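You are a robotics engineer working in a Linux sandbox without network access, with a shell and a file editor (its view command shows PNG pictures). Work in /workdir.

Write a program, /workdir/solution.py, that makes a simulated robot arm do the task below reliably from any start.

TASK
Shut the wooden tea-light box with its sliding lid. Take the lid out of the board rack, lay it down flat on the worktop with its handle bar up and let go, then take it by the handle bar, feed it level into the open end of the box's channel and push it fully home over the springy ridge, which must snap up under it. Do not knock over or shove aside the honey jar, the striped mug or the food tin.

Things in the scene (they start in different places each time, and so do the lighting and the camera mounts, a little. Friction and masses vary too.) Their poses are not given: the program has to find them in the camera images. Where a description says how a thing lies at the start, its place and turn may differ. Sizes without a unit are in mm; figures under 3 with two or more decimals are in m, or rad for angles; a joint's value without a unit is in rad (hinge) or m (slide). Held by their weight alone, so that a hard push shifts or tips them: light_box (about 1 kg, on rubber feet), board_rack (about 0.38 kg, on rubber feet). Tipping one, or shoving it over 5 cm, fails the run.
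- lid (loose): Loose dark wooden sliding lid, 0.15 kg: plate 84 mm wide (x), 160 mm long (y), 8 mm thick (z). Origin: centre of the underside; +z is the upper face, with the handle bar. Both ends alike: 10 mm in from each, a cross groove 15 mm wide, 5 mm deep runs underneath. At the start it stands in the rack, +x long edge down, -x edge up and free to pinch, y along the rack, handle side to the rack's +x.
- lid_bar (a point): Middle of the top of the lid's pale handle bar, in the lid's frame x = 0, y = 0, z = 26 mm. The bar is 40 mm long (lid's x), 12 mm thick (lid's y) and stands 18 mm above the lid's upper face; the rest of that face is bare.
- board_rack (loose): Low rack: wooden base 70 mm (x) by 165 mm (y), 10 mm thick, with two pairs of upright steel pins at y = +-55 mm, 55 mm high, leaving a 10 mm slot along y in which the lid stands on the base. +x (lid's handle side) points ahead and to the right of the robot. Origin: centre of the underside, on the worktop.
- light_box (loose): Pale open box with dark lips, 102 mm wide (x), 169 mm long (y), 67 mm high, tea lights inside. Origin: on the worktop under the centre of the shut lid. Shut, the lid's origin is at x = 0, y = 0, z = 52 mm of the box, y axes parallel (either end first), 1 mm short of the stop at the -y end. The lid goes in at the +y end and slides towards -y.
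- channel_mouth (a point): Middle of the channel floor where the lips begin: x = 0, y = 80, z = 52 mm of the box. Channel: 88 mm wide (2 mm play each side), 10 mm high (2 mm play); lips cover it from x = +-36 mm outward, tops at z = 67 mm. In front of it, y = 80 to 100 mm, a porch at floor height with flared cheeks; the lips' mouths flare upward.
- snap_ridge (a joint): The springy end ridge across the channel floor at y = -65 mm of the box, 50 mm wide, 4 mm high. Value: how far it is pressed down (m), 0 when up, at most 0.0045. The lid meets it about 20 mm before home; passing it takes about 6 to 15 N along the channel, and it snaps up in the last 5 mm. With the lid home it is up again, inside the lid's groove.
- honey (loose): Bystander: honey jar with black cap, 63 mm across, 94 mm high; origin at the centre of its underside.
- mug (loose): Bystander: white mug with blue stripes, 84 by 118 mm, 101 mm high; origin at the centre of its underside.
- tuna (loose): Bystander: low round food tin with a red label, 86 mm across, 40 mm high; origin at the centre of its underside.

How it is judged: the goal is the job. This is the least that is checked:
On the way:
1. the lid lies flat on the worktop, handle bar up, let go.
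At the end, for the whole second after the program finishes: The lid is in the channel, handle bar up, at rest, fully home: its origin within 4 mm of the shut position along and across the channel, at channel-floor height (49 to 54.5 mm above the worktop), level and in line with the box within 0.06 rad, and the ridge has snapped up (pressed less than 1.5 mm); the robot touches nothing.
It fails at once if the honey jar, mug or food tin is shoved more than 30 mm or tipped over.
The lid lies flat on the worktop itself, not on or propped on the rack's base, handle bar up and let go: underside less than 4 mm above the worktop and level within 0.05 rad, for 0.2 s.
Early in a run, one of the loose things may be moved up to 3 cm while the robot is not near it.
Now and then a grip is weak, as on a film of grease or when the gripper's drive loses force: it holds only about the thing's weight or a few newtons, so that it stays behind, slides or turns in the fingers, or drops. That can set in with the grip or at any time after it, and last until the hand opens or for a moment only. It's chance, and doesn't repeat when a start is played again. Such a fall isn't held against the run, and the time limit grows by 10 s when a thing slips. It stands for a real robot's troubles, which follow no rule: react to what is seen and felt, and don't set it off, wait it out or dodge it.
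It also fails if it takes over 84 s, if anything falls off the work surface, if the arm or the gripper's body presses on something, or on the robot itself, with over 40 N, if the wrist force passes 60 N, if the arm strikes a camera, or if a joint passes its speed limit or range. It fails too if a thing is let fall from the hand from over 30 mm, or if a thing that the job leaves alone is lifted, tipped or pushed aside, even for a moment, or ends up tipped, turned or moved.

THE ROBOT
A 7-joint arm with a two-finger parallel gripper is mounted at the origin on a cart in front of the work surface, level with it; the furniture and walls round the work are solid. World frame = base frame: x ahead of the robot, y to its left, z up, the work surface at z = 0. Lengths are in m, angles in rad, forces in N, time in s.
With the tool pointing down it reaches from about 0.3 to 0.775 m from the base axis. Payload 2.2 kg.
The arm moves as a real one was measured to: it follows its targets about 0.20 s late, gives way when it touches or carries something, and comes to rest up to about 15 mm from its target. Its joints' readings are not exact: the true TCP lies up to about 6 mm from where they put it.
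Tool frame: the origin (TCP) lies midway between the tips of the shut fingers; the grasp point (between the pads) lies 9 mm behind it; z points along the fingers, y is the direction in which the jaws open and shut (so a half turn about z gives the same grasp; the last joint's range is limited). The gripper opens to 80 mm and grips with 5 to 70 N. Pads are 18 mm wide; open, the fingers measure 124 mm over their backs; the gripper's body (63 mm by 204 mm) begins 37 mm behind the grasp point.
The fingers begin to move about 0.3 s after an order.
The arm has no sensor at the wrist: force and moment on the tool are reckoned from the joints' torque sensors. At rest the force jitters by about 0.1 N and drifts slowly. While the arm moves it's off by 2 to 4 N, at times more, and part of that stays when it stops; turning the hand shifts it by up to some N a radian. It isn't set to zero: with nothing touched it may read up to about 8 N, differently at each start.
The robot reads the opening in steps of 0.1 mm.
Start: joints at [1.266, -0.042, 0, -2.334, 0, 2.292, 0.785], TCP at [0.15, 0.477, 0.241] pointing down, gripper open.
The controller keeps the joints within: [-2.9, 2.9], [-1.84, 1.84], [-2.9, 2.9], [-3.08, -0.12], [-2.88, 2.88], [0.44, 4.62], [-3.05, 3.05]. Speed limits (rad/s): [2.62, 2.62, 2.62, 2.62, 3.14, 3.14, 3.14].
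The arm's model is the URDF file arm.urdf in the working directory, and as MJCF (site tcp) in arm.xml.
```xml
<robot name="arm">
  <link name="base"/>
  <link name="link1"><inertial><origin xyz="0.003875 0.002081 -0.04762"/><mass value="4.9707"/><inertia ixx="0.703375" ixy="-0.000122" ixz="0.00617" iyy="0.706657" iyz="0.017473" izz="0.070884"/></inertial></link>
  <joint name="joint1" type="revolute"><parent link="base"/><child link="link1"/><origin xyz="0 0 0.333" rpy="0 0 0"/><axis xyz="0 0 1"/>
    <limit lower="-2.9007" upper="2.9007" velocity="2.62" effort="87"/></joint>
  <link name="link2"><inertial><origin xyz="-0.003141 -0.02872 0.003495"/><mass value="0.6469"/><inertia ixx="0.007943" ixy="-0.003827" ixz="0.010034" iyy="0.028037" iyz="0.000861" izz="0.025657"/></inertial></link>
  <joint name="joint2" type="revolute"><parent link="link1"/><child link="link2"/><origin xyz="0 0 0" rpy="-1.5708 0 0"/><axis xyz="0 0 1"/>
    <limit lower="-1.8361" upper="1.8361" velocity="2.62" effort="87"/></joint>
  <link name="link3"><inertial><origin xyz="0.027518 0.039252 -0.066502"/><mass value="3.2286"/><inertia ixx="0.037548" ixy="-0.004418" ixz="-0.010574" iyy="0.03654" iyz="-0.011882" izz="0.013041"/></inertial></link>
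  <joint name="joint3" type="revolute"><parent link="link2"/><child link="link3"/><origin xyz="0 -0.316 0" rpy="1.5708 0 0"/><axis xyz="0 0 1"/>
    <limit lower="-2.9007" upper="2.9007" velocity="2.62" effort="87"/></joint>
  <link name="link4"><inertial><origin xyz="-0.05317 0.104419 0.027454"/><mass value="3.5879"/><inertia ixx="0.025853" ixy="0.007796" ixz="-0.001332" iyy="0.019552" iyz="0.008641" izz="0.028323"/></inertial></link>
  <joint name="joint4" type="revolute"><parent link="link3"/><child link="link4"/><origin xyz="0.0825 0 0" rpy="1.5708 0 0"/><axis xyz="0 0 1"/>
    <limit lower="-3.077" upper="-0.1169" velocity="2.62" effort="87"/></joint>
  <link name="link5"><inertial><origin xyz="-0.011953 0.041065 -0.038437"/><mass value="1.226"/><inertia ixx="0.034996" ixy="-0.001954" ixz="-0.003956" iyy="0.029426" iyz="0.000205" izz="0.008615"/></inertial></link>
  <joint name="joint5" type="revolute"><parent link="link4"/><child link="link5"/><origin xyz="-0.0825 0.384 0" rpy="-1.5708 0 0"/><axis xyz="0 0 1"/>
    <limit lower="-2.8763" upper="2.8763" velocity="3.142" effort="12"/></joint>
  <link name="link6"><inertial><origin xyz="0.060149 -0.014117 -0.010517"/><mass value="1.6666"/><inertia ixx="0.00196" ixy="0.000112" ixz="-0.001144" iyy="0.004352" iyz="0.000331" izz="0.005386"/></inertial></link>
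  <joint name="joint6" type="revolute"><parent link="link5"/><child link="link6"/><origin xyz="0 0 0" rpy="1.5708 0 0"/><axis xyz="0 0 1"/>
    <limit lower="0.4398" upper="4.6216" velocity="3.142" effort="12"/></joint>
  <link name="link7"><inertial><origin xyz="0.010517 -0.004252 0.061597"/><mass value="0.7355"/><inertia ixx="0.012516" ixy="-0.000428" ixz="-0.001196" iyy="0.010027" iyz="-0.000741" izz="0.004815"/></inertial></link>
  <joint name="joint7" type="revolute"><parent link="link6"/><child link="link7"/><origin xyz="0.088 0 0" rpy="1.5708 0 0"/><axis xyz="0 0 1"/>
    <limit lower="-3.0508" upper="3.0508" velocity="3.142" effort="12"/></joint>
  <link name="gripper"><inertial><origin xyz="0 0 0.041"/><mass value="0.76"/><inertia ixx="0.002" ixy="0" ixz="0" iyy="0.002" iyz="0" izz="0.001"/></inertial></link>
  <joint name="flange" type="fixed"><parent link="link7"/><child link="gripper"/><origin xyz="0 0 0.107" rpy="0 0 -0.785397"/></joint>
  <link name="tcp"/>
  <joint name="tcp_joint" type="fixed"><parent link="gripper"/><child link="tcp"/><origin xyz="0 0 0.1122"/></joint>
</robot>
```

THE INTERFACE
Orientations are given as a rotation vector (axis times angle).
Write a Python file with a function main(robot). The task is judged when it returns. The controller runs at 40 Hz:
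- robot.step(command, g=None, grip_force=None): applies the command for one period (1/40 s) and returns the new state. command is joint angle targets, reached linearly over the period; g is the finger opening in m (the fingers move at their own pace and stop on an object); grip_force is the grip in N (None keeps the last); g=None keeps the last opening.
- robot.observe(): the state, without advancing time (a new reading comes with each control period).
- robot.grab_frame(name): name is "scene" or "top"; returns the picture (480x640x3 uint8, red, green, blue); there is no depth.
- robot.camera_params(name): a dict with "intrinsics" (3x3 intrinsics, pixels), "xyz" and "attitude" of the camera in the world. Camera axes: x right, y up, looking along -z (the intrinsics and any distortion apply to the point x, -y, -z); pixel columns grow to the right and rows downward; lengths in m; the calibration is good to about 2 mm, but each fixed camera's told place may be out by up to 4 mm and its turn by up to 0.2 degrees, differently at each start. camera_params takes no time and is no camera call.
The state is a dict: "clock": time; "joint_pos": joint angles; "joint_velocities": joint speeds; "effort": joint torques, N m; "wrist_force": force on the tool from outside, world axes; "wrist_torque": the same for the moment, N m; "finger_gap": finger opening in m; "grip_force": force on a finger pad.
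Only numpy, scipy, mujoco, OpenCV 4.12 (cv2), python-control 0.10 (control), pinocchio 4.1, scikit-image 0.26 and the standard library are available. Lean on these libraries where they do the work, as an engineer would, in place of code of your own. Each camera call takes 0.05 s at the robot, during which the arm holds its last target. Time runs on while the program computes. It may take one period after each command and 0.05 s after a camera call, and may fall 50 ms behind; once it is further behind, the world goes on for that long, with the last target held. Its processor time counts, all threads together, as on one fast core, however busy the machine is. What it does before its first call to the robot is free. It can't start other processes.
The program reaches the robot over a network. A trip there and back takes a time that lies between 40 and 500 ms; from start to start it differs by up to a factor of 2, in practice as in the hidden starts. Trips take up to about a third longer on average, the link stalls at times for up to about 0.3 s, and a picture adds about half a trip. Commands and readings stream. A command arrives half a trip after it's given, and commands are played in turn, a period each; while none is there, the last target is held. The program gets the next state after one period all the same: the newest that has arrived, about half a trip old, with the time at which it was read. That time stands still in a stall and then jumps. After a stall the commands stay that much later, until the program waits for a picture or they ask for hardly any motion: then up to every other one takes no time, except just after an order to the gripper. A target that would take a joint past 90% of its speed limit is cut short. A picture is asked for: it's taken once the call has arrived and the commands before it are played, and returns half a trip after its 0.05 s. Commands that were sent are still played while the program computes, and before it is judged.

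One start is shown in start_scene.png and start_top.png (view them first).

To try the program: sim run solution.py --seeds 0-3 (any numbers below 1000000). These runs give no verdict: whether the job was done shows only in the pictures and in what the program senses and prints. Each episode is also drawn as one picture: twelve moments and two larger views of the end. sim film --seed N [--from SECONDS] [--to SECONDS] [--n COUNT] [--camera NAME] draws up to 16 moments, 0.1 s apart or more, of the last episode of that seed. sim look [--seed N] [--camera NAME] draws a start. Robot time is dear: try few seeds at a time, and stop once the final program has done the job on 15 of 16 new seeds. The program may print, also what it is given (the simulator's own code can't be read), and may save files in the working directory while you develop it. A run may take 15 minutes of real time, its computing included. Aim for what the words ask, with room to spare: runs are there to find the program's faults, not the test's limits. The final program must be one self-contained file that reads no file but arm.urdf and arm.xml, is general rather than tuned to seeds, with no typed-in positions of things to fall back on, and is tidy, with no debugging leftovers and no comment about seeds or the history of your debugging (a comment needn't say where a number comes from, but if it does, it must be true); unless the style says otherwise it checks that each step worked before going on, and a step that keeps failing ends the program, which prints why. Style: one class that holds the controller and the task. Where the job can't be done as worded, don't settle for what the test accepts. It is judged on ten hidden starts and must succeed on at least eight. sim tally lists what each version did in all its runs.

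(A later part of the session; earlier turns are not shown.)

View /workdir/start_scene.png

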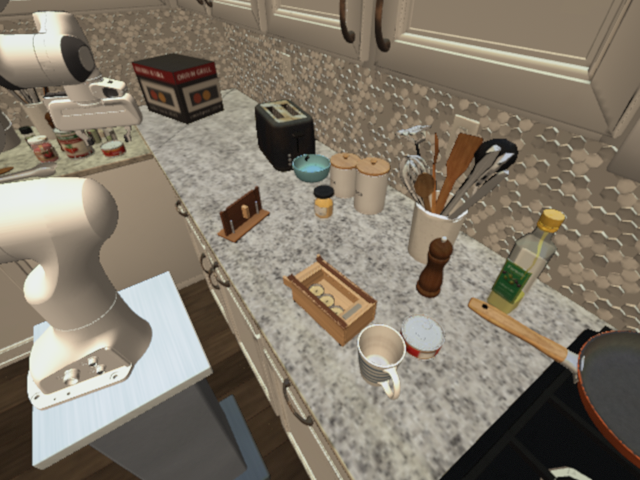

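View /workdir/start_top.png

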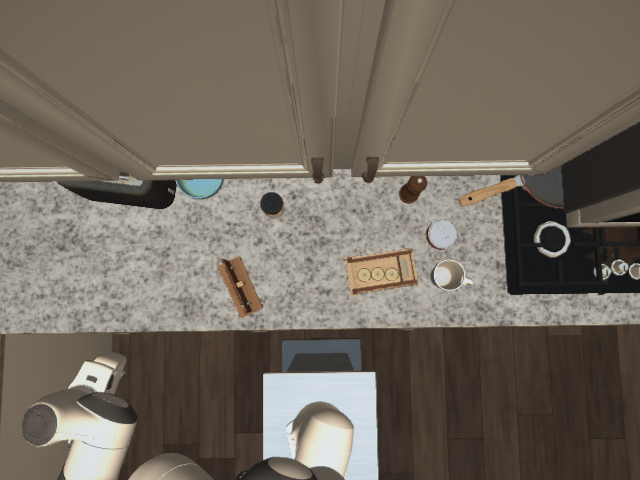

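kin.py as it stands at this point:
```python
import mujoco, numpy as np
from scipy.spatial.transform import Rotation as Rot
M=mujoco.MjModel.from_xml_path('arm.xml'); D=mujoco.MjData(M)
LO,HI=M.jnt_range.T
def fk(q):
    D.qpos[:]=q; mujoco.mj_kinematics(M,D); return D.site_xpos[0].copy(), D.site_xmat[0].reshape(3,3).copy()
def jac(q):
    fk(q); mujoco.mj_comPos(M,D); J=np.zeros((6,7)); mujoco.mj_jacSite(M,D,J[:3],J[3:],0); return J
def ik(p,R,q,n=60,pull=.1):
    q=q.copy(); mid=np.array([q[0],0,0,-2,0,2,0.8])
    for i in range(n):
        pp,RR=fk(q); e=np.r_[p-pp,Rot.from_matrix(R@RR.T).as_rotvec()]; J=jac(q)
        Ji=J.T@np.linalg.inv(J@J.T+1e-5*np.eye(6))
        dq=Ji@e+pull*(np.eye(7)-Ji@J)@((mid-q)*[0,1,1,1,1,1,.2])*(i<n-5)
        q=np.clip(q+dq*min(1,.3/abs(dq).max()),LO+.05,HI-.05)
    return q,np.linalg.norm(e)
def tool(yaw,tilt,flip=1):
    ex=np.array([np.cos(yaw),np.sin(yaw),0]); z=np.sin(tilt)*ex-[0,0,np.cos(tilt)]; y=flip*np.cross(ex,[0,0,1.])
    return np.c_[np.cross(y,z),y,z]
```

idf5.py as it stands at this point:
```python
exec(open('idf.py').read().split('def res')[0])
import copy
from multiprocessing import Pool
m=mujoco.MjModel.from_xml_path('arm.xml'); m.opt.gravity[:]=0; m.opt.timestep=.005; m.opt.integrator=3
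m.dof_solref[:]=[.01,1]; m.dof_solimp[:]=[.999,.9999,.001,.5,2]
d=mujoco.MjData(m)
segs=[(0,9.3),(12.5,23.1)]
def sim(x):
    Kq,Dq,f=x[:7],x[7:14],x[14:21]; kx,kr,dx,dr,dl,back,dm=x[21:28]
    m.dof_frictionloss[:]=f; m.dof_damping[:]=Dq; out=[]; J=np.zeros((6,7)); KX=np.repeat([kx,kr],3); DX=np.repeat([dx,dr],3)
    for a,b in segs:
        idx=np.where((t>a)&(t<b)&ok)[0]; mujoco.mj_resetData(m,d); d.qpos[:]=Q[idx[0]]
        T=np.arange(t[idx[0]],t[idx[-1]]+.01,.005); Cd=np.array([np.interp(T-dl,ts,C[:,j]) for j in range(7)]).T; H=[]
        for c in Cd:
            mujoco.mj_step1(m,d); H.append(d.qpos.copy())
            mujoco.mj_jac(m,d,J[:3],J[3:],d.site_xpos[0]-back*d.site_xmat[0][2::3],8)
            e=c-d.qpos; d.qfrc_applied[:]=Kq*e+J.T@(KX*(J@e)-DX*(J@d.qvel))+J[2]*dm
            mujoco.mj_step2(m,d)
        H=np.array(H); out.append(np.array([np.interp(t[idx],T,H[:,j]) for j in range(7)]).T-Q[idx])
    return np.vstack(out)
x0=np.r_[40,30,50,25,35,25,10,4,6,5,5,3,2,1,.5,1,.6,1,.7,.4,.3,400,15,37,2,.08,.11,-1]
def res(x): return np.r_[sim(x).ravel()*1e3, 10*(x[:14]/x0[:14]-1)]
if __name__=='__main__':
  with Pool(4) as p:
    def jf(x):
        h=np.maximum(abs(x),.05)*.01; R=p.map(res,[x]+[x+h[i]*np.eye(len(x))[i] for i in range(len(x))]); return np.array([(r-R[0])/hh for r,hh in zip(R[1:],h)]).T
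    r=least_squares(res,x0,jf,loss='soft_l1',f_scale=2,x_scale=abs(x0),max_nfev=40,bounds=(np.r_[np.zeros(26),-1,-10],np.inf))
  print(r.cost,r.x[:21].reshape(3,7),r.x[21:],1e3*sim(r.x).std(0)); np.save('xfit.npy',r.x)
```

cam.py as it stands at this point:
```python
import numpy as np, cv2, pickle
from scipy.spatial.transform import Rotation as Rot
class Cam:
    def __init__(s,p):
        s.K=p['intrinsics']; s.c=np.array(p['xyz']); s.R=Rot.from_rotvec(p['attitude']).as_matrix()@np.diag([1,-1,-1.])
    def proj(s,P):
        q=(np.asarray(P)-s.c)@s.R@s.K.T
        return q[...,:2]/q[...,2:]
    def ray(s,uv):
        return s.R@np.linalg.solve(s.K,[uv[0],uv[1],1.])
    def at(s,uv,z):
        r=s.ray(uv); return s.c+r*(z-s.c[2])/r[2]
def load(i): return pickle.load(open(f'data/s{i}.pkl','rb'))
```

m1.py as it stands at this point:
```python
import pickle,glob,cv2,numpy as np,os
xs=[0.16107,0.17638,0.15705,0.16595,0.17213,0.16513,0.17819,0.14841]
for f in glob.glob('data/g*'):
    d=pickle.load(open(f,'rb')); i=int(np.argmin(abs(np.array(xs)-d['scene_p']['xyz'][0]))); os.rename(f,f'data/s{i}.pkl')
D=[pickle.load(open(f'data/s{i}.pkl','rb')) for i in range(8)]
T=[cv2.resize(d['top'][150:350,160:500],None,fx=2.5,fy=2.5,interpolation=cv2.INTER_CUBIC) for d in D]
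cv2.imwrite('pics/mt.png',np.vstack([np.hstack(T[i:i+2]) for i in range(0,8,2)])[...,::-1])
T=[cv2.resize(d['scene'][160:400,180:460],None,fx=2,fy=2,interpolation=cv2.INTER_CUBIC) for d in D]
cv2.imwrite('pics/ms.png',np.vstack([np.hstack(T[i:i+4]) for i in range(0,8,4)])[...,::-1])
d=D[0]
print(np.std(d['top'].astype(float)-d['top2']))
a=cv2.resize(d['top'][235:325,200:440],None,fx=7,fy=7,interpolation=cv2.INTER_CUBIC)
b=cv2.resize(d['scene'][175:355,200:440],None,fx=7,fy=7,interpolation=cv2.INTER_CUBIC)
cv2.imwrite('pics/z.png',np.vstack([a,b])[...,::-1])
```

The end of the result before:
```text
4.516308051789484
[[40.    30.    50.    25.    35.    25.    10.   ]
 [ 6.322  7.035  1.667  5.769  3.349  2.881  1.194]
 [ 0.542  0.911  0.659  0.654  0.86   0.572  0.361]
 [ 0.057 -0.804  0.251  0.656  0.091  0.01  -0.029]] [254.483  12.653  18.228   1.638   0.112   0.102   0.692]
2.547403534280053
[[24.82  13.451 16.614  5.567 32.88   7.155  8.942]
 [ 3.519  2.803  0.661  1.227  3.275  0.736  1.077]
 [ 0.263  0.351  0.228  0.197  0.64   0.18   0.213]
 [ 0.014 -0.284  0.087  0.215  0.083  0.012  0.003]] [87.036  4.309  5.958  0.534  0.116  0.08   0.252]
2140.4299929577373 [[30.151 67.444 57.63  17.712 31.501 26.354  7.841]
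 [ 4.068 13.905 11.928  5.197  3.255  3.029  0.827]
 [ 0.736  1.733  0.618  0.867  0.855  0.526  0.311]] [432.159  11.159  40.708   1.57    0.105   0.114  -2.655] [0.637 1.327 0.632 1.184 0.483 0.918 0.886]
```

```bash
cd /workdir; sed -e 's/10\*(x\[:14\]\/x0\[:14\]-1)\]/300*(x[:7]\/x0[:7]-1),10*(x[7:14]\/x0[7:14]-1)]/' -e "s/loss='soft_l1',f_scale=2/loss='linear'/" -e 's/xfit.npy/xfit2.npy/' idf5.py > idf6.py; OMP_NUM_THREADS=1 python idf6.py
cat > ctl.py <<'E'
from kin import *
import sys
np.set_printoptions(precision=2,suppress=True,linewidth=150)
class Plant:
    def __init__(s,x,delay,q,fs):
        m=s.m=mujoco.MjModel.from_xml_path('arm.xml'); m.opt.gravity[:]=0; m.opt.timestep=.005; m.opt.integrator=3
        m.dof_solref[:]=[.01,1]; m.dof_solimp[:]=[.999,.9999,.001,.5,2]; s.d=mujoco.MjData(m); s.d.qpos[:]=q; s.x=x
        m.dof_frictionloss[:]=x[14:21]*fs; m.dof_damping[:]=x[7:14]; s.buf=[q.copy()]*(delay+1)
    def step(s,c):
        s.buf.append(c.copy()); a=s.buf.pop(0); b=s.buf[0]; m,d,x=s.m,s.d,s.x; J=np.zeros((6,7))
        for u in np.arange(1,6)/5:
            mujoco.mj_step1(m,d); mujoco.mj_jac(m,d,J[:3],J[3:],d.site_xpos[0]-x[26]*d.site_xmat[0][2::3],8)
            e=a+(b-a)*u-d.qpos; d.qfrc_applied[:]=x[:7]*e+J.T@(np.repeat(x[21:23],3)*(J@e)-np.repeat(x[23:25],3)*(J@d.qvel))+J[2]*x[27]; mujoco.mj_step2(m,d)
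        return d.qpos.copy(),d.qvel.copy()
KQ=np.array([40,30,50,25,35,25,10.]);DQ=np.array([4,6,5,5,3,2,1.]);KX=np.repeat([400,15.],3);DX=np.repeat([37,2.],3);F=np.array([.7,1.1,.65,.9,.85,.55,.33])
def run(x,delay,fs,al,v0,lam,ki,kp,lag=4):
    q,_=ik(np.array([.45,.2,.15]),tool(0,0),np.array([0,0,0,-2.,0,2,.8])); pl=Plant(x,delay,q,fs)
    refs=[q]; marks=[]
    for d,T in (([0,0,-.08],1.5),([0,0,0],.6),([0,-.05,0],1.),([0,0,0],.6),([.003,0,0],.3),([0,0,0],.6),([0,-.16,0],4),([0,0,0],.6),([0,0,.08],1.5),([0,0,0],.6),([-.01,.01,-.015],1.5),([0,0,0],.6)):
        p,R=fk(q)
        for u in np.linspace(0,1,int(T*40)+1)[1:]: q,_=ik(p+np.array(d)*u**3*(10-15*u+6*u*u),R,q,2,0); refs.append(q)
        marks.append(len(refs)-1)
    refs=np.array(refs); V=np.gradient(refs,.025,axis=0); A=np.gradient(V,.025,axis=0); I=np.zeros(7); qm=refs[0]; vm=0*qm; E=[]
    for k,r in enumerate(refs):
        J=jac(r); z=fk(r)[1][:,2]; J[:3]+=np.cross(J[3:].T,-.112*z).T; K=np.diag(KQ)+J.T@(KX[:,None]*J); Dm=np.diag(DQ)+J.T@(DX[:,None]*J)
        mujoco.mj_crb(M,D) if 0 else mujoco.mj_forward(M,D); ma=np.zeros(7); mujoco.mj_mulM(M,D,ma,A[k])
        e=refs[max(k-1-lag,0)]-qm
        I+=ki*.025*(K@e)
        tau=Dm@V[k]+ma+al*F*np.clip((V[k]+lam*e)/v0,-1,1)+I+kp*K@e-1.5*J[2]*-1
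        qm,vm=pl.step(r+np.linalg.solve(K,tau))
        p0,R0=fk(refs[max(k-delay,0)]); p1,R1=fk(qm); E.append(np.r_[p1-p0,Rot.from_matrix(R1@R0.T).as_rotvec()]*1e3)
    E=np.array(E); n=np.c_[np.linalg.norm(E[:,:3],axis=1),np.linalg.norm(E[:,3:],axis=1)]
    return np.r_[np.sqrt((n[40:]**2).mean(0)),n[40:].max(0),n[marks[1::2]].mean(0)]
if __name__=='__main__':
    xs=[np.load('xfit.npy'),np.load('xfit2.npy')]
    for par in [(0,.01,3,0,0),(.8,.01,3,0,0),(.8,.01,3,1.5,0),(.8,.01,3,2.5,.3),(.8,.005,3,1.5,0),(.8,.01,6,1.5,0),(.8,.02,3,1.5,0),(1,.01,3,1.5,0),(.6,.01,3,2,.3),(.8,.004,1,2,.3),(.8,.01,3,1.5,.6)]:
        print(par,*[run(xs[i],dl,fs,*par,lag=lg) for i,dl,fs,lg in ((0,4,1,4),(1,4,.75,4),(1,6,1.25,6))])
E
OMP_NUM_THREADS=1 python ctl.py
```

```text
3533.2613757337454 [[39.817 30.491 50.258 24.875 34.893 24.984  9.919]
 [ 6.051  8.083  7.022  6.641  3.843  2.913  1.203]
 [ 0.778  1.283  0.62   1.021  0.932  0.511  0.363]] [442.16   12.601  43.235   1.84    0.099   0.117  -2.624] [0.679 1.504 0.6   1.517 0.391 1.081 1.041]
(0, 0.01, 3, 0, 0) [ 5.54 17.6   8.88 20.15  4.93 17.07] [ 5.26 13.7   8.91 16.3   4.44 12.91] [ 7.82 21.3  13.01 25.16  6.57 20.68]
(0.8, 0.01, 3, 0, 0) [2.   5.95 4.02 7.4  1.92 5.45] [1.8  3.19 3.48 4.81 1.53 2.93] [ 4.01  9.93  6.84 11.94  3.4   9.18]
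(0.8, 0.01, 3, 1.5, 0) [ 1.45  3.54  3.32 13.19  0.71  1.49] [0.8  1.71 1.73 5.58 0.76 1.2 ] [ 2.47  5.3   7.29 17.8   1.53  1.61]
(0.8, 0.01, 3, 2.5, 0.3) [ 1.06  2.99  2.62 11.37  0.58  1.54] [0.79 1.58 1.63 5.56 0.71 1.11] [ 2.1   4.97  6.29 15.68  1.2   2.47]
(0.8, 0.005, 3, 1.5, 0) [1.32 3.06 3.03 9.97 0.64 1.47] [0.67 1.11 1.57 3.09 0.52 0.67] [ 2.46  4.61  7.27 14.68  1.38  1.59]
(0.8, 0.01, 6, 1.5, 0) [1.4  2.84 3.03 8.26 0.7  1.52] [0.74 1.08 1.55 2.9  0.57 0.73] [ 2.49  4.89  7.38 16.1   1.35  1.66]
(0.8, 0.02, 3, 1.5, 0) [ 1.7   4.2   3.81 16.3   1.07  1.74] [1.11 2.61 2.28 9.36 0.97 1.66] [ 2.43  6.23  6.93 21.2   1.59  2.08]
(1, 0.01, 3, 1.5, 0) [0.93 2.42 2.49 8.87 0.52 1.34] [0.81 1.56 2.26 3.64 0.71 1.42] [ 1.88  4.22  5.48 13.94  0.97  1.82]
(0.6, 0.01, 3, 2, 0.3) [ 1.57  3.89  4.35 13.64  0.68  1.48] [1.09 2.6  3.06 8.83 0.77 1.52] [ 2.39  5.92  7.55 18.25  1.38  1.82]
(0.8, 0.004, 1, 2, 0.3) [1.04 2.64 2.72 8.03 0.55 1.44] [0.68 1.   1.47 2.86 0.6  0.78] [ 2.03  4.08  6.39 11.9   0.92  1.74]
(0.8, 0.01, 3, 1.5, 0.6) [0.98 2.67 2.39 9.29 0.65 1.37] [0.65 1.18 1.09 3.25 0.69 0.99] [ 1.73  4.13  5.84 13.28  0.93  1.98]
/workdir/kin.py:15: RuntimeWarning: divide by zero encountered in scalar divide
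  q=np.clip(q+dq*min(1,.3/abs(dq).max()),LO+.05,HI-.05)
```

```bash
cd /workdir; cat > head.py <<'E'
"""Shut the tea-light box with its sliding lid.

The lid is taken from the rack by its handle bar with the hand tilted, so that
a quarter turn about the jaw axis lays it flat on the worktop.  It is let go,
taken again from above, lined up with the channel by the cameras and pushed
home.  Poses are 4x4 matrices; lengths are in metres unless multiplied by MM.
"""
import itertools
from collections import deque
from types import SimpleNamespace

import cv2
import mujoco
import numpy as np
from scipy.optimize import least_squares
from scipy.spatial.transform import Rotation

MM = 1e-3
DT = 1 / 40
X, Y, Z = np.eye(3)


# ---------------------------------------------------------------- geometry

def pose(position=(0, 0, 0), rotvec=(0, 0, 0)):
    T = np.eye(4)
    T[:3, :3] = cv2.Rodrigues(np.asarray(rotvec, float))[0]
    T[:3, 3] = position
    return T


def inverse(T):
    return np.linalg.inv(T)


def apply(T, points):
    return np.asarray(points) @ T[:3, :3].T + T[:3, 3]


def shifted(T, offset):
    """T moved by an offset given in world axes."""
    return pose(offset) @ T


def rotvec_of(R):
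    return Rotation.from_matrix(R).as_rotvec()


def yaw_of(T):
    return np.arctan2(-T[0, 1], T[1, 1])


def wrap(angle, period=2 * np.pi):
    return (angle + period / 2) % period - period / 2


def blend(A, B, u):
    """The pose a share u of the way from A to B."""
    T = A @ pose(rotvec=u * rotvec_of(A[:3, :3].T @ B[:3, :3]))
    T[:3, 3] = A[:3, 3] + u * (B[:3, 3] - A[:3, 3])
    return T


def ease(u):
    u = np.clip(u, 0, 1)
    return u ** 3 * (10 - 15 * u + 6 * u * u)


def cuboid(xs, ys, zs):
    """Lower and upper corner, from three ranges in mm."""
    return np.sort(np.array([xs, ys, zs], float)).T * MM


def hidden(points, eye, solids):
    """Which points the eye cannot see for the solids, each a (pose, cuboid)."""
    result = np.zeros(len(points), bool)
    for T, corners in solids:
        to_local = inverse(T)
        start = apply(to_local, points)
        ray = apply(to_local, eye) - start + 1e-12
        a, b = (corners[:, None] - start) / ray
        enter, leave = np.minimum(a, b).max(1), np.maximum(a, b).min(1)
        result |= leave > np.maximum(enter, 0) + 1.5 * MM
    return result


def distance(points, T, corners):
    """Signed distance of points from a cuboid at pose T."""
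    d = abs(apply(inverse(T), points) - corners.mean(0)) - np.ptp(corners, axis=0) / 2
    return np.linalg.norm(np.maximum(d, 0), axis=-1) + np.minimum(d.max(-1), 0)


def lattice(corners, counts):
    axes = [np.linspace(lo, hi, n) for lo, hi, n in zip(*corners, counts)]
    return np.array(list(itertools.product(*axes)))


# -------------------------------------------------------------- the things

PLATE = cuboid((-42, 42), (-80, 80), (0, 8))
BAR = cuboid((-20, 20), (-6, 6), (8, 26))
BOX = cuboid((-51, 51), (-89, 80), (0, 67))
BOX_HULL = cuboid((-56, 56), (-89, 106), (0, 73))
RACK_BASE = cuboid((-35, 35), (-82.5, 82.5), (0, 10))
RACK_PINS = [cuboid((-12, 12), (y - 4, y + 4), (0, 65)) for y in (-55, 55)]
LID_IN_RACK = pose((-4 * MM, 0, 52 * MM), Y * np.pi / 2)
LID_SHUT = pose(52 * MM * Z)

# A look is a list of parts whose outlines show in a picture: the cuboid, the
# feature that changes at the outline, its sign going inwards, and a test that
# says which of the outline's points count.
BRIGHT, WOODY = 0, 1
LOOKS = {
    "lid": [(PLATE, BRIGHT, -1, None), (BAR, BRIGHT, 1, None)],
    "rack": [(cuboid((-35, 35), (-82.5, 82.5), (9.9, 10)), WOODY, 1, None)],
    "box": [
        (cuboid((36, 51), (-75, 78), (62, 67)), BRIGHT, -1, lambda p: p[:, 0] < 36.1 * MM),
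        (cuboid((-51, -36), (-75, 78), (62, 67)), BRIGHT, -1, lambda p: p[:, 0] > -36.1 * MM),
        (cuboid((-25, 25), (-71, -59), (52, 54)), WOODY, -1, None),
        (cuboid((-34, 34), (80, 100), (51.9, 52)), WOODY, 1, lambda p: p[:, 1] > 99.9 * MM),
        (BOX, WOODY, 1, lambda p: p[:, 1] < 70 * MM),
    ],
}


# ------------------------------------------------------------------ vision

def camera_from(params):
    """Intrinsics, and the pose of the optical frame (z ahead, y down)."""
    T = pose(params["xyz"], params["attitude"]) @ pose(rotvec=np.pi * X)
    return SimpleNamespace(K=np.array(params["intrinsics"]), T=T, features=None)


def project(K, T, points):
    p = (points - T[:3, 3]) @ T[:3, :3] @ K.T
    return p[..., :2] / p[..., 2:]


def sample(image, pixels):
    pixels = pixels.astype(np.float32)
    return cv2.remap(image, pixels[..., 0], pixels[..., 1], cv2.INTER_LINEAR,
                     borderMode=cv2.BORDER_REPLICATE)


PLAN_CELL = 3 * MM
PLAN_GRID = np.stack(np.meshgrid(np.arange(0.24, 0.76, PLAN_CELL), np.arange(-0.55, 0.66, PLAN_CELL),
                                 [0.0], indexing="ij"), -1)[:, :, 0]


def features_of(picture, camera):
    """Brightness and wood colour, scaled so that the worktop is 1 and 0."""
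    picture = picture.astype(np.float32)
    worktop = sample(picture, project(camera.K, camera.T, PLAN_GRID[15:130:3, 60:-40:3]))
    balanced = picture / np.median(worktop, axis=(0, 1))
    return cv2.transform(balanced, np.array([[1 / 3, 1 / 3, 1 / 3], [1, 0, -1]]))


def plan_view(camera, height):
    """The camera's features resampled on a level plane."""
    return sample(camera.features, project(camera.K, camera.T, PLAN_GRID + height * Z))


def rectangle_mask(width, length):
    return lambda x, y: np.maximum(abs(x) - width / 2, abs(y) - length / 2)


def disc_mask(diameter):
    return lambda x, y: np.hypot(x, y) - diameter / 2


def find_shape(plan, shape, yaws, inner, outer=12 * MM):
    """Best place of a shape that is higher in `plan` than its surround.

    `shape` gives the signed distance from the outline; bands `inner` and
    `outer` wide are compared.  Returns the pose and the contrast.
    """
    x, y = (np.mgrid[-40:41, -40:41] * PLAN_CELL)
    best = (None, -np.inf)
    for yaw in yaws:
        c, s = np.cos(yaw), np.sin(yaw)
        d = shape(c * x + s * y, c * y - s * x)
        inside, around = (d < 0) & (d > -inner), (d > 0) & (d < outer)
        kernel = (inside / inside.sum() - around / around.sum()).astype(np.float32)
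        response = cv2.filter2D(plan, -1, kernel)
        cell = np.unravel_index(response.argmax(), response.shape)
        if response[cell] > best[1]:
            best = (pose(PLAN_GRID[cell], yaw * Z), response[cell])
    return best


def outline(corners, eye, spacing=4 * MM):
    """Points on a cuboid's outline as seen from `eye`, with their tangents."""
    facing = np.array([eye < corners[0], eye > corners[1]])
    points, tangents = [], []
    for along in range(3):
        a, b = (along + 1) % 3, (along + 2) % 3
        steps = np.arange(corners[0, along] + spacing / 2, corners[1, along] - spacing / 4, spacing)
        for i, j in itertools.product((0, 1), repeat=2):
            if facing[i, a] != facing[j, b]:
                edge = np.empty((len(steps), 3))
                edge[:, along], edge[:, a], edge[:, b] = steps, corners[i, a], corners[j, b]
                points.append(edge)
                tangents.append(np.tile(np.eye(3)[along], (len(steps), 1)))
    return np.vstack(points), np.vstack(tangents)


def find_edges(camera, look, T, solids, reach):
    """Search the picture across each visible outline point of a thing at T.

    Returns the points (thing's frame), the pixels found, the outlines' normals
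    in the picture, and the steepness of each edge found.
    """
    eye = camera.T[:3, 3]
    rows = []
    for corners, feature, sign, keep in look:
        points, tangents = outline(corners, apply(inverse(T), eye))
        part = np.c_[points, tangents, np.tile([*corners.mean(0), feature, sign], (len(points), 1))]
        rows.append(part[keep(points)] if keep else part)
    rows = np.vstack(rows)
    rows = rows[~hidden(apply(T, rows[:, :3]), eye, solids)]
    if not len(rows):
        return np.zeros((0, 3)), np.zeros((0, 2)), np.zeros((0, 2)), np.zeros(0)
    points, index = rows[:, :3], np.arange(len(rows))
    pixels, ahead, centre = (project(camera.K, camera.T, apply(T, p))
                             for p in (points, points + MM * rows[:, 3:6], rows[:, 6:9]))
    along = (ahead - pixels) / np.linalg.norm(ahead - pixels, axis=1, keepdims=True)
    normal = along[:, ::-1] * [1, -1]
    normal *= np.where(np.sum(normal * (centre - pixels), axis=1) < 0, -1, 1)[:, None]

    offsets = np.arange(-reach - 1, reach + 1.01, 0.5)
    line = pixels[:, None] + offsets[:, None] * normal[:, None]
    profile = sum(sample(camera.features, line + s * along[:, None]) for s in (-0.7, 0, 0.7)) / 3
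    profile = profile[index, :, rows[:, 9].astype(int)] * rows[:, 10:]
    slope, offsets = (profile[:, 2:] - profile[:, :-2]), offsets[1:-1]
    nearness = 1 - 0.4 * (offsets[1:-1] / reach) ** 2
    peak = np.argmax(slope[:, 1:-1] * nearness, axis=1) + 1
    before, top, after = (slope[index, peak + k] for k in (-1, 0, 1))
    fraction = np.clip(0.5 * (after - before) / np.maximum(2 * top - before - after, 1e-4), -1, 1)
    found = pixels + (offsets[peak] + 0.5 * fraction)[:, None] * normal
    return points, found, normal, top


EDGE_SLOPE = np.array([0.03, 0.10])     # an edge starts to count, and counts fully
EDGE_NOISE = 0.5                        # pixels


def edge_errors(edges, K, camera_pose, T):
    """Distances of the projected outline from the edges found, and weights."""
    points, found, normal, slope = edges
    error = np.sum((project(K, camera_pose, apply(T, points)) - found) * normal, axis=1)
    return error, np.interp(slope, EDGE_SLOPE, (0, 1))


def robust(error, weight):
    """Residuals whose squares sum to a Cauchy loss."""
    return weight * np.sign(error) * np.sqrt(np.log1p((error / EDGE_NOISE) ** 2))


def fit_pose(cameras, name, guess, spread, solids, reaches=(4, 2.5, 1.5)):
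    """Fit a thing's outlines to the pictures, starting from a guess.

    `spread` is the guess's uncertainty in the thing's frame (three shifts,
    three turns).  Returns the pose, the number of outline points that lie on
    an edge, and their share of those that should be visible.
    """
    def moved(x):
        return guess @ pose(*(x * spread).reshape(2, 3))

    def measure(T, reach):
        own = [(T, PLATE), (T, BAR)] if name == "lid" else []
        return [find_edges(c, LOOKS[name], T, solids + own, reach) for c in cameras]

    def errors(T):
        return np.hstack([edge_errors(e, c.K, c.T, T) for e, c in zip(edges, cameras)])

    def residuals(x):
        error, weight = errors(moved(x))
        return np.r_[robust(error * min(1, 1.5 / reach), weight), x]

    x = np.zeros(6)
    for reach in reaches:
        edges = measure(moved(x), reach)
        x = least_squares(residuals, x, method="lm", ftol=1e-3, max_nfev=8).x
    error, weight = errors(moved(x))
    support = np.sum(weight * (abs(error) < 0.8))
    return moved(x), support, support / max(len(error), 1)


def align_cameras(cameras, poses, solids):
    """Correct the cameras' told poses until both agree on the given things."""
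    camera_spread = np.repeat([2 * MM, np.radians(0.1)], 3)
    told = [c.T for c in cameras]

    def unpack(x):
        eyes = [T @ pose(*(d * camera_spread).reshape(2, 3)) for T, d in zip(told, x[:12].reshape(2, 6))]
        things = {name: T @ pose((d[0], d[1], 0), d[2] * Z)
                  for (name, T), d in zip(poses.items(), 5 * MM * x[12:].reshape(-1, 3))}
        return eyes, things

    def residuals(x):
        eyes, things = unpack(x)
        fits = [robust(*edge_errors(e, cameras[i].K, eyes[i], things[name])) for (i, name), e in edges.items()]
        return np.concatenate(fits + [x[:12], 0.1 * x[12:]])

    x = np.zeros(12 + 3 * len(poses))
    things = poses
    for reach in (3, 2, 1.5):
        edges = {(i, name): find_edges(c, LOOKS[name], T, solids, reach)
                 for i, c in enumerate(cameras) for name, T in things.items()}
        x = least_squares(residuals, x, method="lm", ftol=1e-3, max_nfev=8).x
        eyes, things = unpack(x)
        for camera, T in zip(cameras, eyes):
            camera.T = T
    return things

E
cat > tv.py <<'E'
from head import *
import pickle,time,sys
np.set_printoptions(precision=2,suppress=True,linewidth=170)
def cams(d):
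    C=[camera_from(d[n+'_p']) for n in ('top','scene')]
    for c,n in zip(C,('top','scene')): c.features=features_of(d[n],c)
    return C
def draw(im,c,items,ctr,sz=45,sc=7):
    u,v=project(c.K,c.T,np.asarray(ctr)).astype(int); u=np.clip(u,sz,640-sz);v=np.clip(v,sz,480-sz)
    o=cv2.resize(im[v-sz:v+sz,u-sz:u+sz],None,fx=sc,fy=sc,interpolation=cv2.INTER_CUBIC)
    for name,T,sol in items:
        e=find_edges(c,LOOKS[name],T,sol,1.5); er,w=edge_errors(e,c.K,c.T,T)
        for p,a,b in zip(project(c.K,c.T,apply(T,e[0])),er,w): cv2.circle(o,((p-[u-sz,v-sz]+.5)*sc).astype(int),1,(0,255,0) if abs(a)<.8 and b>.5 else (255,0,0),-1)
    return o
if __name__=='__main__':
  rows=[];stat={}
  for i in range(32):
    d=pickle.load(open(f'data/s{i}.pkl','rb')); t0=time.process_time(); C=cams(d); top=C[0]
    pl=plan_view(top,.06); wood=np.clip(pl[...,1],0,.25)
    B,sb=find_shape(wood,rectangle_mask(.102,.189),np.arange(-.4,.41,.08),.02); B=B@pose((0,-.0055,0))
    pl=plan_view(top,.01); wood=np.clip(pl[...,1],0,.25)
    wood[distance(PLAN_GRID+.03*Z,B,BOX_HULL)<.02]=0
    R,sr=find_shape(wood,rectangle_mask(.07,.165),np.arange(-1.7,0.1,.08),.015)
    H,sh=find_shape(-np.clip(plan_view(top,.094)[...,0],.3,.8),disc_mask(.058),[0],.03,.009)
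    Mg,sm=find_shape(plan_view(top,.101)[...,0],disc_mask(.084),[0],.004,.005)
    pl=plan_view(top,.04)
    Tn,st=find_shape(pl[...,0]*.3-pl[...,1],disc_mask(.084),[0],.04,.009)
    t1=time.process_time()
    sp=np.array([.01,.01,0,0,0,.1]); sol=[(R@LID_IN_RACK,PLATE),(R@LID_IN_RACK,BAR)]
    B,_,_=fit_pose(C[:1],'box',B,sp,[]); R,_,_=fit_pose(C[:1],'rack',R,sp,sol); sol=[(R@LID_IN_RACK,PLATE),(R@LID_IN_RACK,BAR)]
    t2=time.process_time(); T0=[c.T for c in C]
    th=align_cameras(C,{'box':B,'rack':R},sol); t3=time.process_time()
    B,nb,fb=fit_pose(C,'box',th['box'],sp,[]); R,nr,fr=fit_pose(C,'rack',th['rack'],sp,sol)
    L,nl,fl=fit_pose(C,'lid',R@LID_IN_RACK,np.array([.001,.005,.002,.02,.03,.005]),[]); dl=inverse(R@LID_IN_RACK)@L
    print(i,np.array([sb,sr,sh,sm,st]),np.array([fb,fr,fl]),'lid',dl[:3,3]*1e3,np.degrees(rotvec_of(dl[:3,:3])),'cam',*[(c.T-T)[:3,3]*1e3 for c,T in zip(C,T0)],H[:2,3],Mg[:2,3],Tn[:2,3],np.array([t1-t0,t2-t1,t3-t2]))
    for ci,c in enumerate(C):
        for k,part in enumerate(LOOKS['box']):
            e=find_edges(c,[part],B,[],1.5); er,w=edge_errors(e,c.K,c.T,B); stat.setdefault((ci,k),[]).append((np.median(er),np.median(e[3])))
    if i in (0,7,20): rows.append(np.hstack([draw(d[n],c,[('box',B,[]),('rack',R,sol),('lid',L,[(L,PLATE),(L,BAR)])],T[:3,3]+.04*Z,45,5) for c,n in zip(C,('top','scene')) for T in (B,R)]))
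  for k,v in stat.items(): print(k,np.mean(v,0),np.std(v,0))
  cv2.imwrite('pics/z.png',np.vstack(rows)[...,::-1])
E
python tv.py
```

View /workdir/pics/z.png

```text
0 [0.21 0.21 0.36 0.19 0.32] [0.87 0.99 0.87] lid [-2.06 -0.73 -0.14] [-0.29  0.83  0.08] cam [-0.14  0.65  5.55] [ 0.15 -0.66  1.69] [0.63 0.15] [ 0.32 -0.54] [ 0.53 -0.37] [0.18 0.01 0.04]
1 [0.19 0.22 0.36 0.2  0.33] [0.99 1.   0.83] lid [-3.92 -3.08 -0.34] [-0.21  1.1   0.07] cam [1.9  0.24 3.67] [-1.91 -0.24  6.15] [0.62 0.16] [ 0.32 -0.54] [ 0.57 -0.32] [0.17 0.01 0.04]
2 [0.21 0.21 0.34 0.19 0.3 ] [0.94 0.99 0.83] lid [-1.69  0.12  0.28] [-0.32  0.91  0.01] cam [-0.11  1.95  4.56] [ 0.12 -1.96  5.09] [0.6  0.19] [ 0.32 -0.55] [ 0.56 -0.34] [0.17 0.01 0.04]
3 [0.21 0.22 0.36 0.19 0.36] [0.88 1.   0.88] lid [-1.89  2.49 -0.29] [-0.44  0.7  -0.07] cam [0.9  2.46 3.23] [-0.9  -2.48  5.45] [ 0.65 -0.26] [ 0.32 -0.55] [ 0.56 -0.4 ] [0.16 0.01 0.03]
4 [0.21 0.22 0.34 0.17 0.27] [0.93 1.   0.88] lid [-2.5  -1.86 -0.22] [-0.41  0.8  -0.09] cam [ 1.16 -0.04  4.75] [-1.16  0.04  3.48] [ 0.64 -0.25] [ 0.32 -0.54] [ 0.56 -0.35] [0.17 0.01 0.04]
5 [0.2  0.21 0.35 0.18 0.25] [0.96 0.95 0.82] lid [-2.93  1.24 -0.33] [-0.42  1.34 -0.12] cam [1.23 1.9  3.07] [-1.23 -1.91  3.39] [0.63 0.17] [ 0.41 -0.37] [0.68 0.34] [0.16 0.01 0.03]
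6 [0.18 0.19 0.29 0.16 0.23] [0.95 1.   0.85] lid [-3.68  2.72 -0.06] [-0.54  0.68 -0.06] cam [1.22 2.23 3.73] [-1.22 -2.25  2.45] [ 0.65 -0.26] [ 0.32 -0.55] [ 0.57 -0.35] [0.16 0.01 0.04]
7 [0.22 0.22 0.35 0.19 0.25] [0.96 1.   0.8 ] lid [-1.65  1.52 -0.16] [-0.15  0.87  0.12] cam [1.35 1.97 4.02] [-1.35 -1.98  3.83] [0.62 0.14] [ 0.32 -0.55] [ 0.54 -0.32] [0.17 0.01 0.04]
8 [0.21 0.21 0.35 0.19 0.35] [0.95 1.   0.86] lid [-2.82  0.99 -0.35] [-0.23  0.9   0.13] cam [2.09 2.23 1.17] [-2.09 -2.24  4.34] [0.59 0.1 ] [ 0.32 -0.54] [ 0.52 -0.36] [0.17 0.01 0.03]
9 [0.21 0.22 0.35 0.16 0.28] [0.88 0.99 0.87] lid [-3.72 -2.16  0.05] [-0.27  1.19 -0.17] cam [-0.42  1.86  2.76] [ 0.43 -1.87  3.61] [0.65 0.18] [ 0.32 -0.55] [0.69 0.33] [0.16 0.01 0.05]
10 [0.18 0.21 0.34 0.2  0.37] [0.95 0.99 0.9 ] lid [-3.72 -2.79 -0.01] [-0.26  0.91 -0.06] cam [0.89 1.52 3.58] [-0.89 -1.53  2.22] [ 0.65 -0.25] [ 0.32 -0.54] [ 0.57 -0.33] [0.16 0.01 0.03]
11 [0.2  0.2  0.34 0.19 0.33] [0.98 0.99 0.84] lid [-1.9   3.1  -0.28] [-0.33  1.08 -0.04] cam [1.52 1.48 4.5 ] [-1.52 -1.49  2.91] [0.59 0.1 ] [ 0.32 -0.55] [ 0.53 -0.37] [0.16 0.01 0.03]
12 [0.19 0.22 0.34 0.19 0.26] [0.92 0.98 0.84] lid [-2.9  -2.11 -0.19] [-0.35  1.13  0.  ] cam [0.99 0.57 4.37] [-0.99 -0.57  5.87] [ 0.64 -0.25] [ 0.32 -0.54] [ 0.53 -0.33] [0.17 0.01 0.04]
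13 [0.21 0.22 0.31 0.16 0.26] [0.91 0.99 0.83] lid [-3.35  2.86 -0.18] [-0.26  0.78 -0.04] cam [-0.47  1.05  3.99] [ 0.48 -1.06  4.22] [0.65 0.18] [ 0.33 -0.54] [ 0.53 -0.36] [0.17 0.01 0.04]
14 [0.19 0.21 0.36 0.19 0.35] [0.93 1.   0.85] lid [-2.65  4.53 -0.32] [-0.43  0.84 -0.06] cam [0.68 0.73 4.8 ] [-0.69 -0.74  3.97] [0.64 0.15] [ 0.34 -0.35] [ 0.57 -0.38] [0.17 0.01 0.03]
15 [0.18 0.22 0.31 0.16 0.26] [0.95 1.   0.79] lid [-4.39 -0.3   0.22] [-0.16  1.15 -0.11] cam [0.42 1.13 2.72] [-0.42 -1.13  7.03] [ 0.65 -0.25] [ 0.39 -0.32] [ 0.56 -0.38] [0.16 0.01 0.04]
16 [0.21 0.22 0.35 0.19 0.23] [0.92 1.   0.81] lid [-3.5  -1.26 -0.26] [-0.31  1.08 -0.02] cam [2.5  3.33 2.28] [-2.51 -3.36  6.97] [0.62 0.13] [ 0.32 -0.55] [ 0.56 -0.34] [0.17 0.01 0.04]
17 [0.19 0.21 0.31 0.16 0.31] [0.89 1.   0.8 ] lid [-3.   -3.85  0.11] [-0.35  0.81 -0.07] cam [2.16 1.29 2.9 ] [-2.17 -1.3   3.81] [ 0.64 -0.25] [ 0.32 -0.55] [ 0.55 -0.36] [0.17 0.01 0.04]
18 [0.19 0.22 0.36 0.2  0.31] [0.86 1.   0.85] lid [-1.98  1.73 -0.07] [-0.33  1.05 -0.  ] cam [ 0.68 -0.95  6.81] [-0.68  0.95  3.78] [0.63 0.15] [ 0.32 -0.54] [ 0.56 -0.34] [0.17 0.01 0.05]
19 [0.2  0.21 0.35 0.2  0.3 ] [0.96 1.   0.86] lid [-3.6   0.92 -0.02] [-0.54  0.99  0.01] cam [-0.04  1.04  3.67] [ 0.04 -1.04  5.29] [ 0.65 -0.25] [ 0.32 -0.54] [ 0.56 -0.34] [0.17 0.01 0.04]
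20 [0.16 0.22 0.38 0.16 0.22] [0.9  0.96 0.8 ] lid [-2.8   0.06 -0.34] [-0.33  0.61 -0.03] cam [0.55 2.09 2.83] [-0.56 -2.1   3.9 ] [0.64 0.12] [ 0.32 -0.55] [ 0.51 -0.39] [0.17 0.01 0.04]
21 [0.19 0.21 0.34 0.18 0.25] [0.95 0.98 0.84] lid [-4.66  3.01  0.19] [-0.32  1.03  0.09] cam [-0.11  0.48  1.21] [ 0.12 -0.48  1.84] [ 0.65 -0.25] [ 0.33 -0.54] [ 0.5  -0.32] [0.17 0.01 0.03]
22 [0.2  0.21 0.35 0.2  0.28] [0.9  0.99 0.87] lid [-2.8  -0.81 -0.24] [-0.35  1.16 -0.08] cam [ 0.48  2.4  -0.31] [-0.48 -2.41  4.88] [0.62 0.08] [ 0.32 -0.55] [ 0.53 -0.38] [0.17 0.01 0.04]
23 [0.2  0.21 0.37 0.21 0.34] [0.92 0.99 0.83] lid [-1.98  1.58  0.51] [-0.3   1.03  0.04] cam [1.08 1.6  5.76] [-1.08 -1.62  3.69] [0.64 0.13] [ 0.41 -0.44] [ 0.55 -0.37] [0.17 0.01 0.04]
24 [0.19 0.19 0.34 0.18 0.25] [0.91 1.   0.87] lid [-3.29 -0.76 -0.73] [-0.38  0.33 -0.16] cam [1.04 1.13 2.79] [-1.04 -1.14  6.52] [0.63 0.16] [ 0.32 -0.54] [ 0.54 -0.34] [0.17 0.01 0.04]
25 [0.18 0.22 0.3  0.17 0.25] [0.96 0.98 0.82] lid [-1.86 -0.78 -0.34] [-0.3   0.66  0.01] cam [1.61 1.06 3.19] [-1.62 -1.07  7.49] [0.62 0.12] [ 0.39 -0.35] [ 0.52 -0.38] [0.17 0.01 0.04]
26 [0.18 0.2  0.34 0.2  0.27] [0.99 1.   0.85] lid [-2.92 -0.77  0.15] [-0.47  0.8  -0.05] cam [1.09 0.49 4.12] [-1.1  -0.49  6.09] [0.64 0.16] [ 0.36 -0.44] [ 0.53 -0.41] [0.17 0.01 0.04]
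27 [0.22 0.22 0.35 0.2  0.28] [0.97 1.   0.86] lid [-3.07  2.85 -0.42] [-0.44  0.82 -0.01] cam [0.41 2.38 3.36] [-0.41 -2.39  5.53] [0.62 0.05] [ 0.32 -0.54] [ 0.56 -0.34] [0.17 0.01 0.04]
28 [0.21 0.21 0.34 0.18 0.26] [0.89 1.   0.86] lid [-2.71  1.39 -0.22] [-0.45  0.71  0.04] cam [0.12 1.6  4.04] [-0.12 -1.61  5.39] [ 0.64 -0.25] [ 0.32 -0.54] [ 0.57 -0.31] [0.17 0.01 0.04]
29 [0.2  0.21 0.36 0.22 0.33] [0.98 0.99 0.79] lid [-2.44 -3.1  -0.01] [-0.48  0.84 -0.01] cam [ 1.79 -0.37  4.87] [-1.8   0.37  3.39] [ 0.64 -0.25] [ 0.37 -0.45] [ 0.48 -0.38] [0.17 0.01 0.04]
30 [0.2  0.21 0.34 0.2  0.27] [0.91 1.   0.84] lid [-2.9   0.95 -0.56] [-0.33  0.66 -0.07] cam [2.9  2.79 4.88] [-2.92 -2.81  5.54] [ 0.64 -0.26] [ 0.32 -0.54] [ 0.52 -0.37] [0.17 0.01 0.04]
31 [0.2  0.21 0.35 0.18 0.28] [0.94 1.   0.85] lid [-3.69 -1.07 -0.19] [-0.12  0.97 -0.09] cam [0.47 1.59 2.97] [-0.47 -1.6   3.63] [0.62 0.13] [ 0.32 -0.53] [0.68 0.34] [0.17 0.01 0.04]
(0, 0) [0.27 0.27] [0.3  0.04]
(0, 1) [-0.07  0.28] [0.07 0.03]
(0, 2) [-0.    0.22] [0.06 0.03]
(0, 3) [-0.37  0.21] [0.14 0.03]
(0, 4) [-0.05  0.14] [0.04 0.02]
(1, 0) [-0.4   0.32] [0.11 0.04]
(1, 1) [-0.43  0.23] [0.13 0.03]
(1, 2) [-0.23  0.23] [0.08 0.03]
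(1, 3) [-0.24  0.19] [0.13 0.02]
(1, 4) [-0.18  0.12] [0.07 0.02]
```

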